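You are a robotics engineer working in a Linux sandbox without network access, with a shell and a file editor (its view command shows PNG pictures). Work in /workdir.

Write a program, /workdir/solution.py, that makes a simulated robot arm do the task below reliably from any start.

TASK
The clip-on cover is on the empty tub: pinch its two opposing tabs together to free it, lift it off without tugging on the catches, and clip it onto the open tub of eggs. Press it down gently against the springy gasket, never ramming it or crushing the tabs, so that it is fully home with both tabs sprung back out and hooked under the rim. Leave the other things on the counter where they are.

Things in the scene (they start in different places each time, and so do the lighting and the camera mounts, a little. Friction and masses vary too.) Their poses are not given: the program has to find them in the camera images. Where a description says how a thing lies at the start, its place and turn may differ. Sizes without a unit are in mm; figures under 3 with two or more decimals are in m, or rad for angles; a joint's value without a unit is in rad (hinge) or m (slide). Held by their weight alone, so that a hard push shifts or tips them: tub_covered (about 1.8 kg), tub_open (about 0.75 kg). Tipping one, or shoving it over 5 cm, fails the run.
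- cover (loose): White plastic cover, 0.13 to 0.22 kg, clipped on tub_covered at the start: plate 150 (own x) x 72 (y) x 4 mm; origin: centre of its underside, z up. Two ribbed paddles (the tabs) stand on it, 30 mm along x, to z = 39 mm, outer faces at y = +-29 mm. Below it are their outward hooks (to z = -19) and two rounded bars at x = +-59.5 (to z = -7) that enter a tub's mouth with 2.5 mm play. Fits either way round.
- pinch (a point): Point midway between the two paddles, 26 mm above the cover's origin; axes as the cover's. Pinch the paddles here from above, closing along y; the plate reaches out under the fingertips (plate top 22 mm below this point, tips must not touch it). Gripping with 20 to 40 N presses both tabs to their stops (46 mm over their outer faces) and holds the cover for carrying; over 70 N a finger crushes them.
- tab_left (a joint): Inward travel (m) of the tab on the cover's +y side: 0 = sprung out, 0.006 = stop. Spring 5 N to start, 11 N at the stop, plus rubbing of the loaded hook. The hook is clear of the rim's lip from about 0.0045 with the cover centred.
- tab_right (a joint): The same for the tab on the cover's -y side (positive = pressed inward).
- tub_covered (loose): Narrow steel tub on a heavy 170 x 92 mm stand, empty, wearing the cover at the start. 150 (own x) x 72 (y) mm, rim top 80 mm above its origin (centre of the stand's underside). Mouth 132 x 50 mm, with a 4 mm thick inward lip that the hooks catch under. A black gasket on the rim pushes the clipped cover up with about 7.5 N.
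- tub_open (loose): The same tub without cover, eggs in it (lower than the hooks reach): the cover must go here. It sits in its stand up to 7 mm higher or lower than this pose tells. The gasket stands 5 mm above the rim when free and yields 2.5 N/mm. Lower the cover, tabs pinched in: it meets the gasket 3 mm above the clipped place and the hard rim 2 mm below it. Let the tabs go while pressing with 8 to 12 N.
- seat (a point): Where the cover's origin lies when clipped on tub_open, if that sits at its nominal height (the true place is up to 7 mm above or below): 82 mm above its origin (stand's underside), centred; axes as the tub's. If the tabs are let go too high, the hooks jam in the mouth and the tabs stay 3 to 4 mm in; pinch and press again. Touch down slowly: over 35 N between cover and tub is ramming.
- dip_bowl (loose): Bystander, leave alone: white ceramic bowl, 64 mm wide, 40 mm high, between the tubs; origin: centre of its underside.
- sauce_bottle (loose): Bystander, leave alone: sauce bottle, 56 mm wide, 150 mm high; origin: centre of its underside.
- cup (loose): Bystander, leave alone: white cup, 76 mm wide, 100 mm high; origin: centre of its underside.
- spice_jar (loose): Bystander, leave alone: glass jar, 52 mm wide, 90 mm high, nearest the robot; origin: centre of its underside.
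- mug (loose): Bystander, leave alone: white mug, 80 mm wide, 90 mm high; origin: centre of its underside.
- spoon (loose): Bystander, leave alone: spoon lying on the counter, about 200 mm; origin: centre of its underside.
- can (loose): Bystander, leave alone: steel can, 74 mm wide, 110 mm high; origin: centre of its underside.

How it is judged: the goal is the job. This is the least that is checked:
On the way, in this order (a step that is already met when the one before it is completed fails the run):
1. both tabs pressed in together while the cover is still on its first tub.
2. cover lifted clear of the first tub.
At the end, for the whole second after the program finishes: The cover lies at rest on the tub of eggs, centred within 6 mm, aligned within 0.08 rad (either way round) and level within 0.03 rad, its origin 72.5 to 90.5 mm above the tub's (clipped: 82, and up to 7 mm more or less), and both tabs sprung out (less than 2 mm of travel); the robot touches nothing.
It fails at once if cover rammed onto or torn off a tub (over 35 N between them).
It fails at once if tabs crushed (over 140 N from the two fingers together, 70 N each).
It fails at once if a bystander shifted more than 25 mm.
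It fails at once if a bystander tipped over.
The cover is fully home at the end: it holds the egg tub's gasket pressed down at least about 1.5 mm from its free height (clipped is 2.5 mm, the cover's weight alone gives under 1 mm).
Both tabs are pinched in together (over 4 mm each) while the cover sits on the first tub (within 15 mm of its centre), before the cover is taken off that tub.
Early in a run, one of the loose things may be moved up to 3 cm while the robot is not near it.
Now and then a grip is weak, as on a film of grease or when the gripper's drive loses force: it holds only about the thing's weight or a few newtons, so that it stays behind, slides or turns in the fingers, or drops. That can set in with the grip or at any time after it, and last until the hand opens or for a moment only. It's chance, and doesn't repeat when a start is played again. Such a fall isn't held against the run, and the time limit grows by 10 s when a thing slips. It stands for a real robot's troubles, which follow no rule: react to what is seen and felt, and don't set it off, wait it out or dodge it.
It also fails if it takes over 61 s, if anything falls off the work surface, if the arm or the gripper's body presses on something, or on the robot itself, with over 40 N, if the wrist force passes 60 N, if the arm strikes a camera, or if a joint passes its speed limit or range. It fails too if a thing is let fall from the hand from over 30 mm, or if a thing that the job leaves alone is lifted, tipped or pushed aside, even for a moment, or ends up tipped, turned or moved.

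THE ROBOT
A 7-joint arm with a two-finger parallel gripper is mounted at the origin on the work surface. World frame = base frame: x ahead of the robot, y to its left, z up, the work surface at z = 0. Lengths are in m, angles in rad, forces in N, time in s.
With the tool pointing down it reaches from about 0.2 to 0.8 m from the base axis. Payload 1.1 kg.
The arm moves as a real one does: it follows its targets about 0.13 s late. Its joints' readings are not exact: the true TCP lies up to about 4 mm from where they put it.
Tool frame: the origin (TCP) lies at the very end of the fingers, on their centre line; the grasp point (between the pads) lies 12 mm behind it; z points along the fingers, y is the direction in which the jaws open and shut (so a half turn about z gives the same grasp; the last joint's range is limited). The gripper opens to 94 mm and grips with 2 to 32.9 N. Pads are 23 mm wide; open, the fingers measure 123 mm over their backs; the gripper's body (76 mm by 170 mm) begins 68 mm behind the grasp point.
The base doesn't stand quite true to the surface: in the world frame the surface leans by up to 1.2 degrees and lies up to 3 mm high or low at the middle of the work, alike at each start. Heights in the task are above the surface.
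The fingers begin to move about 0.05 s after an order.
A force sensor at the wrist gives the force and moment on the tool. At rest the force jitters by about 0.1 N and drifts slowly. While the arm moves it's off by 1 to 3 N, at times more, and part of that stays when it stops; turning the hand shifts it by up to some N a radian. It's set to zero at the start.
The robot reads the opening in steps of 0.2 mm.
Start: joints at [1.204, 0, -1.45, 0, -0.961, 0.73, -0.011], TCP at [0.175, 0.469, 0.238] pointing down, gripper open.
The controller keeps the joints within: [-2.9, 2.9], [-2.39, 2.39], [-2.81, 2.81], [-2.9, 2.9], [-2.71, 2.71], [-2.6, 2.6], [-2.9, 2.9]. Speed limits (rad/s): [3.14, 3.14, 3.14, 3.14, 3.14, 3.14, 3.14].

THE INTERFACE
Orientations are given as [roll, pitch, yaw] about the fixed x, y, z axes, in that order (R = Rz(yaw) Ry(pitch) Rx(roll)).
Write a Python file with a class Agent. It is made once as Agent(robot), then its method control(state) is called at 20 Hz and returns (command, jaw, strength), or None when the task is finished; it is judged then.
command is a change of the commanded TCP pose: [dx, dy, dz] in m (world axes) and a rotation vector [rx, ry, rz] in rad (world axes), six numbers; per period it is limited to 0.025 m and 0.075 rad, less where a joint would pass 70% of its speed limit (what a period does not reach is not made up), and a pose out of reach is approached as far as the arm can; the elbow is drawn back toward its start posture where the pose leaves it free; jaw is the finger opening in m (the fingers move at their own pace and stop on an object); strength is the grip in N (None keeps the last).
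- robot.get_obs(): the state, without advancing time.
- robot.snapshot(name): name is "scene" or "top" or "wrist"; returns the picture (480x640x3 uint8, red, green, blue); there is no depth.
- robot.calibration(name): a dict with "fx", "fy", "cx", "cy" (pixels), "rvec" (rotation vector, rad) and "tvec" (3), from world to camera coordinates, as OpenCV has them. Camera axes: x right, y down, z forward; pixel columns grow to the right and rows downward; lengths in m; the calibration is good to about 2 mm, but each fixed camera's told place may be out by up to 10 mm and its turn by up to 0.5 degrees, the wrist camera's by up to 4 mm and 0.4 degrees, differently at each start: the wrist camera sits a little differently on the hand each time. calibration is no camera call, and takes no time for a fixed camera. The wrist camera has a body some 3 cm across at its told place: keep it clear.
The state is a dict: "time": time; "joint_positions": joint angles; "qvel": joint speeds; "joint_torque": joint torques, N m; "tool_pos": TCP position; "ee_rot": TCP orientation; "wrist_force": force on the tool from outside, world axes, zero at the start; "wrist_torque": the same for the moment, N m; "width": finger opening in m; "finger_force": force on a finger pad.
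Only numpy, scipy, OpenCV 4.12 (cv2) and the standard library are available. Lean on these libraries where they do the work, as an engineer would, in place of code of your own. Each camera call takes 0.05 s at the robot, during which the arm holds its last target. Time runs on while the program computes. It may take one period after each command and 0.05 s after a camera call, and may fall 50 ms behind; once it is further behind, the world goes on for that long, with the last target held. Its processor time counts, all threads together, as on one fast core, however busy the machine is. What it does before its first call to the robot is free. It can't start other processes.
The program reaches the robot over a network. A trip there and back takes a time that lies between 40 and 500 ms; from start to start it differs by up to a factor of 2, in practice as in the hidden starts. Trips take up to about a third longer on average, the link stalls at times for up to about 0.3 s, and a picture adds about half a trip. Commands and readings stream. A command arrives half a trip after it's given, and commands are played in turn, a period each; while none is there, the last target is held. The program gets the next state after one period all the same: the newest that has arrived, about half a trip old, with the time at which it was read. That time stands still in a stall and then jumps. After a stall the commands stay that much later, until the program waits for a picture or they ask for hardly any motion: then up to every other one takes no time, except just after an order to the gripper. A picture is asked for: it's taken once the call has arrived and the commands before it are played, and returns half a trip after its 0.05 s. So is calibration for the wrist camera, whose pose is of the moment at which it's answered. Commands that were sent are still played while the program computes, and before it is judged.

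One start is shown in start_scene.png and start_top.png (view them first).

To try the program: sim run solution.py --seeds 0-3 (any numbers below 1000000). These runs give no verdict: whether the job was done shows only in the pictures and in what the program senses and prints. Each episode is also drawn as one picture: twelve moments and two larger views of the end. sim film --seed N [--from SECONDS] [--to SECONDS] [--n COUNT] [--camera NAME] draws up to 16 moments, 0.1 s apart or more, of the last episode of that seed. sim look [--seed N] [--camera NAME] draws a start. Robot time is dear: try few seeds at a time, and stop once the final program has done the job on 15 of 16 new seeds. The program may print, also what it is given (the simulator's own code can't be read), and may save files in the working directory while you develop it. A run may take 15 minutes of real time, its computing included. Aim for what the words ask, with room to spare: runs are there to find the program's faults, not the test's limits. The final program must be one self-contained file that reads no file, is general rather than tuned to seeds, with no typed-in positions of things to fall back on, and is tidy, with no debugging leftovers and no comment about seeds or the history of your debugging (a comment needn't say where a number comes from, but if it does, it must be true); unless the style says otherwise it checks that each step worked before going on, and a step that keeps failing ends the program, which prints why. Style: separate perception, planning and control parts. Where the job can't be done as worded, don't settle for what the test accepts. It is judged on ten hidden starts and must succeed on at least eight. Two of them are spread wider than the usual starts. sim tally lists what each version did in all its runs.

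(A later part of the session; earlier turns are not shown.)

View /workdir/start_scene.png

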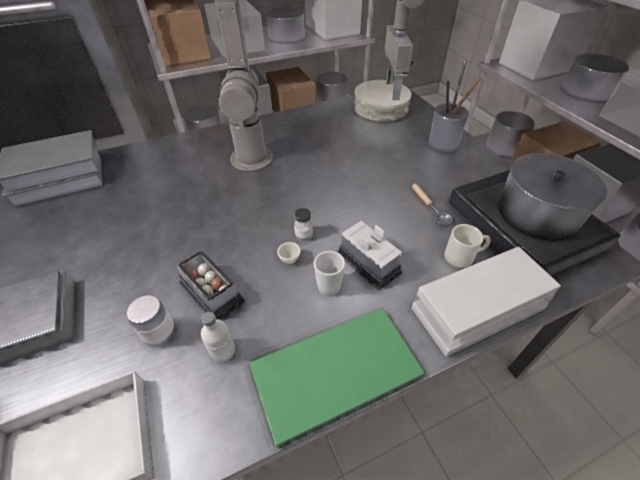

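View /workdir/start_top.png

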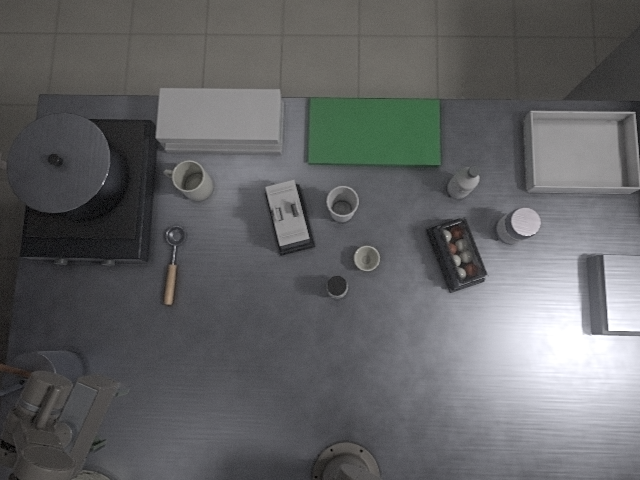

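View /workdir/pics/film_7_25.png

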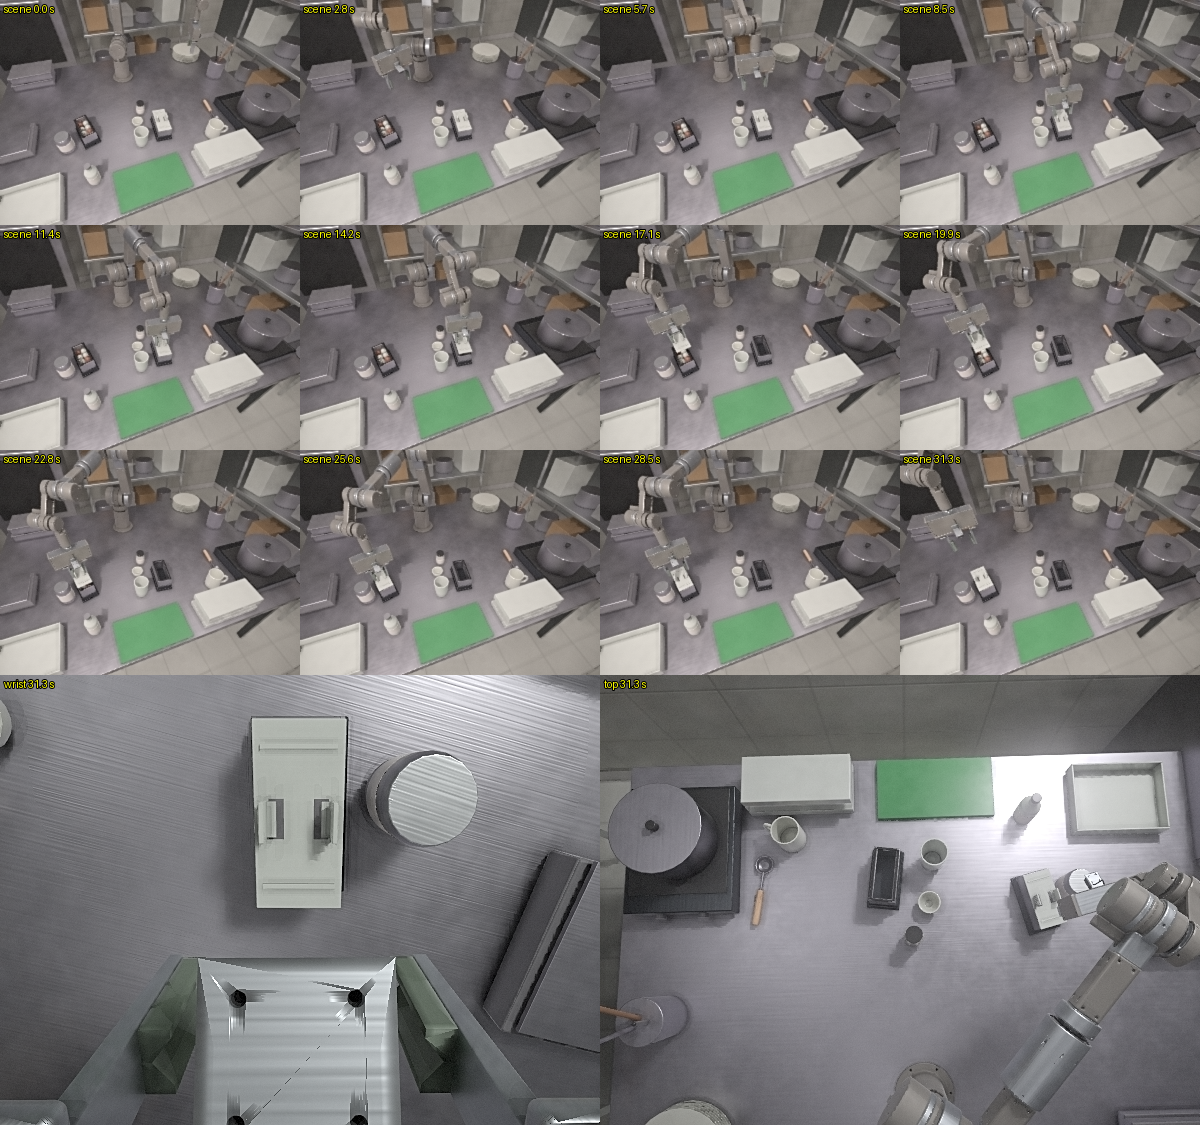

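```bash
cd /workdir; cat > armtest.py <<'E'
np.set_printoptions(precision=2,suppress=True,linewidth=220,sign=' ',floatmode='fixed')
def run(self):
    arm=self.arm
    def logged(g,seat,every=3):
        for i,c in enumerate(g):
            if i%every==0: print('%.2f'%arm.time,difference(seat,arm.tool@inv(GRIP))*1000,'%.1f'%(difference(seat,arm.target@inv(GRIP))[2]*1000))
            yield c
    for k,(x,y,a) in enumerate(((.62,.15,-.1),(.45,-.3,.3),(.6,.25,-.45),(.58,-.15,.4))):
        seat=pose((x,y,.2),(0,0,a)); at=lambda dx,h: seat@pose((dx*MM,0,h*MM))@GRIP
        yield from arm.glide([at(-32,100),at(-32,48)]); yield from arm.settle()
        print('peek',k,difference(at(-32,48)@inv(GRIP),arm.tool@inv(GRIP))*1000)
        if k%2==0:
            yield from arm.glide([at(0,42)]); yield from logged(arm.wait(.5),seat)
        else:
            yield from arm.glide([at(0,32)])
        h0=42 if k%2==0 else 32
        yield from logged((arm.command(at(0,h)) for h in np.arange(h0,0,-.7)),seat)
        yield from logged(arm.wait(1.2),seat,5)
Task.run=run
E
cat solution.py armtest.py > dev.py; sim run dev.py --seeds 2
```

```text
seed 2: ran (29.37 s)
  peaks (forces smoothed over 0.04 s; joint_speed as a share of its limit): {'wrist_N': 1.27, 'joint_speed': 0.48}
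  printed:
    peek 0 [ 0.41  0.73  3.02  1.69 -4.46 -0.11]
    3.12 [-14.74   0.64  41.64  -1.01   3.04  -1.06] 42.0
    3.28 [-2.00  0.28 38.17 -1.48  4.52 -1.58] 42.0
    3.42 [-0.52  0.47 40.42 -0.47  1.72 -0.74] 42.0
    3.58 [-0.23  0.58 41.09 -0.19  0.92 -0.38] 42.0
    3.63 [-0.11  0.48 41.27 -0.44  0.59 -0.30] 42.0
    3.78 [ 0.14  0.16 41.45 -1.20 -0.03 -0.36] 39.9
    3.93 [ 0.42  0.24 41.53 -0.99 -0.71 -0.29] 37.8
    4.08 [ 1.66  0.68 41.66  0.33 -4.56 -0.24] 35.7
    4.22 [ 1.44  0.61 38.74  0.05 -3.70 -0.23] 33.6
    4.38 [ 0.61  0.30 34.75 -0.92 -0.93 -0.26] 31.5
    4.53 [ 0.38  0.21 32.88 -0.80 -1.22 -0.22] 29.4
    4.68 [ 0.35  0.25 31.38 -0.48 -2.20 -0.18] 27.3
    4.83 [ 0.29  0.22 29.23 -0.48 -2.13 -0.20] 25.2
    4.98 [ 0.29  0.21 27.07 -0.55 -2.10 -0.17] 23.1
    5.13 [ 0.27  0.20 24.98 -0.52 -2.09 -0.18] 21.0
    5.28 [ 0.26  0.18 23.07 -0.52 -2.15 -0.21] 18.9
    5.42 [ 0.28  0.20 21.00 -0.46 -2.26 -0.19] 16.8
    5.58 [ 0.29  0.20 19.02 -0.37 -2.42 -0.16] 14.7
    5.73 [ 0.29  0.20 16.89 -0.35 -2.54 -0.19] 12.6
    5.88 [ 0.29  0.18 15.00 -0.33 -2.68 -0.18] 10.5
    6.03 [ 0.31  0.19 12.94 -0.21 -2.93 -0.19] 8.4
    6.18 [ 0.32  0.19 11.00 -0.15 -3.16 -0.17] 6.3
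    6.33 [ 0.33  0.21  9.11 -0.02 -3.45 -0.14] 4.2
    6.48 [ 0.35  0.23  7.20  0.07 -3.78 -0.12] 2.1
    6.63 [ 0.38  0.23  5.34  0.18 -4.12 -0.13] -0.0
    6.68 [ 0.39  0.21  4.69  0.19 -4.20 -0.16] -0.0
    6.93 [ 0.33  0.19  2.57  0.25 -4.39 -0.17] -0.0
    7.18 [ 0.32  0.21  1.14 -0.31 -2.60 -0.14] -0.0
    7.42 [ 0.36  0.20  0.76 -0.49 -2.24 -0.15] -0.0
    7.67 [ 0.38  0.25  0.71 -0.45 -2.27 -0.14] -0.0
    peek 1 [ 0.66  0.66  1.50 -0.26 -2.78  0.51]
    10.67 [-17.66  -0.39  35.72   6.00   1.90  -7.83] 32.0
    10.82 [-3.12  0.54 29.79  5.79  1.85 -1.85] 29.9
    10.97 [-0.03  0.54 30.34  2.24 -0.96 -0.25] 27.8
    11.12 [ 1.04 -0.38 30.40 -1.08 -3.56 -0.19] 25.7
    11.27 [ 1.97 -1.36 30.38 -4.29 -6.11  0.00] 23.6
    11.42 [ 1.38 -0.54 27.07 -2.21 -4.48  0.01] 21.5
    11.57 [ 0.88  0.10 23.91 -0.57 -3.13  0.04] 19.4
    11.71 [ 0.73  0.34 21.65 -0.17 -2.83  0.07] 17.3
    11.86 [ 0.63  0.42 19.57 -0.13 -2.82  0.02] 15.2
    12.01 [ 0.63  0.47 17.60 -0.32 -2.98  0.06] 13.1
    12.17 [ 0.62  0.45 15.56 -0.61 -3.18  0.02] 11.0
    12.32 [ 0.62  0.46 13.68 -0.91 -3.40  0.03] 8.9
    12.46 [ 0.62  0.44 11.52 -0.67 -3.23 -0.01] 6.8
    12.62 [ 0.57  0.53  8.62  0.34 -2.45  0.02] 4.7
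    12.77 [ 0.57  0.49  6.49  0.32 -2.39  0.02] 2.6
    12.91 [ 0.58  0.51  4.53  0.36 -2.43 -0.02] 0.5
    12.97 [ 0.56  0.50  3.70  0.35 -2.40 -0.05] 0.5
    13.22 [ 0.52  0.61  1.22  0.68 -2.20  0.02] 0.5
    13.46 [ 0.20  0.20  1.27 -0.40 -1.49 -0.10] 0.5
    13.72 [ 0.21  0.18  1.26 -0.46 -1.54 -0.12] 0.5
    13.97 [ 0.25  0.15  1.26 -0.57 -1.62 -0.09] 0.5
    peek 2 [ 0.15  0.83  0.37 -0.81 -1.89  0.33]
    17.32 [-16.61   2.49  44.50  -0.71  -1.98   6.73] 42.0
    17.48 [-2.38  1.07 40.97 -2.08 -0.81  1.06] 42.0
    17.62 [-0.34  0.43 41.93 -1.30 -1.47  0.12] 42.0
    17.77 [-0.07  0.38 42.23 -1.06 -1.69  0.06] 42.0
    17.82 [-0.03  0.37 42.25 -1.08 -1.71  0.06] 42.0
    17.98 [ 0.07  0.33 42.31 -1.02 -1.73 -0.06] 39.9
    18.12 [ 0.30  0.49 42.38 -0.47 -2.19 -0.11] 37.8
    18.27 [ 1.20  1.46 42.48  2.55 -4.95 -0.12] 35.7
    18.43 [ 0.90  1.13 39.03  1.32 -3.74 -0.16] 33.6
    18.57 [ 0.42  0.56 35.32 -0.63 -2.09 -0.13] 31.5
    18.73 [ 0.24  0.42 32.60 -1.26 -1.51 -0.10] 29.4
    18.87 [ 0.20  0.34 30.32 -1.54 -1.30 -0.10] 27.3
    18.97 [ 0.20  0.33 28.84 -1.58 -1.23 -0.11] 25.2
    19.18 [ 0.07  0.21 26.35 -2.00 -0.83 -0.08] 23.1
    19.32 [ 0.23  0.39 25.75 -1.46 -1.34 -0.09] 21.0
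    19.48 [ 0.16  0.28 23.79 -1.60 -1.20 -0.11] 18.9
    19.62 [ 0.22  0.35 22.72 -0.41 -2.31 -0.05] 16.8
    19.77 [ 0.19  0.34 20.85 -0.31 -2.39 -0.06] 14.7
    19.93 [ 0.20  0.31 18.70 -0.24 -2.46 -0.08] 12.6
    20.07 [ 0.22  0.30 16.67 -0.18 -2.54 -0.08] 10.5
    20.23 [ 0.21  0.32 14.70 -0.02 -2.62 -0.06] 8.4
    20.38 [ 0.24  0.35 12.72  0.15 -2.83 -0.05] 6.3
    20.52 [ 0.22  0.36 10.89  0.34 -2.93 -0.04] 4.2
    20.67 [ 0.21  0.34  8.89  0.38 -3.00 -0.03] 2.1
    20.82 [ 0.24  0.37  6.88  0.65 -3.25 -0.01] -0.0
    20.87 [ 0.22  0.39  6.37  0.76 -3.29 -0.02] -0.0
    21.12 [ 0.25  0.38  3.10  1.09 -3.65 -0.01] -0.0
    21.38 [-0.01  0.75  2.35  2.19 -3.11  0.14] -0.0
    21.62 [-0.02  0.79  2.04  1.99 -2.91  0.13] -0.0
    21.88 [-0.08  0.71  0.73  0.47 -1.57  0.10] -0.0
    peek 3 [-0.01 -0.08  0.71  0.05 -1.07 -0.80]
    24.52 [-18.71  -2.62  38.22   0.61  -0.37  -7.04] 32.0
    24.68 [-2.53 -0.65 30.43  2.86  0.51 -1.85] 29.9
    24.82 [-0.02  0.40 30.40  2.02 -0.48 -0.24] 27.8
    24.98 [ 0.64  0.29 30.49  0.96 -1.86 -0.02] 25.7
    25.06 [ 1.54 -0.34 30.54 -1.11 -4.54 -0.04] 23.6
    25.27 [ 1.37 -0.05 27.37 -0.71 -4.04  0.13] 21.5
    25.43 [ 0.78  0.40 24.90  0.49 -2.45  0.10] 19.4
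    25.57 [ 0.77  0.44 22.68  0.43 -2.50  0.11] 17.3
    25.73 [ 0.63  0.51 20.38  0.61 -2.36  0.03] 15.2
    25.87 [ 0.62  0.51 18.51  0.45 -2.51  0.04] 13.1
    26.02 [ 0.58  0.52 16.44  0.33 -2.68 -0.03] 11.0
    26.18 [ 0.60  0.53 14.51  0.11 -2.89  0.06] 8.9
    26.32 [ 0.62  0.56 12.61 -0.05 -3.19  0.06] 6.8
    26.48 [ 0.63  0.52 10.75 -0.33 -3.50  0.06] 4.7
    26.62 [ 0.64  0.52  9.01 -0.54 -3.82  0.02] 2.6
    26.77 [ 0.70  0.48  6.83 -0.53 -3.78  0.04] 0.5
    26.82 [ 0.64  0.50  5.60 -0.12 -3.20 -0.02] 0.5
    27.07 [ 0.51  0.59  1.61  0.71 -2.16 -0.05] 0.5
    27.32 [ 0.28  0.12  1.27 -0.49 -1.63 -0.13] 0.5
    27.57 [ 0.33  0.12  1.23 -0.54 -1.75 -0.10] 0.5
    27.82 [ 0.37  0.07  1.22 -0.66 -1.87 -0.07] 0.5
seed 2 drawn, picture: /workdir/pics/film_8_2.png
1 run
```

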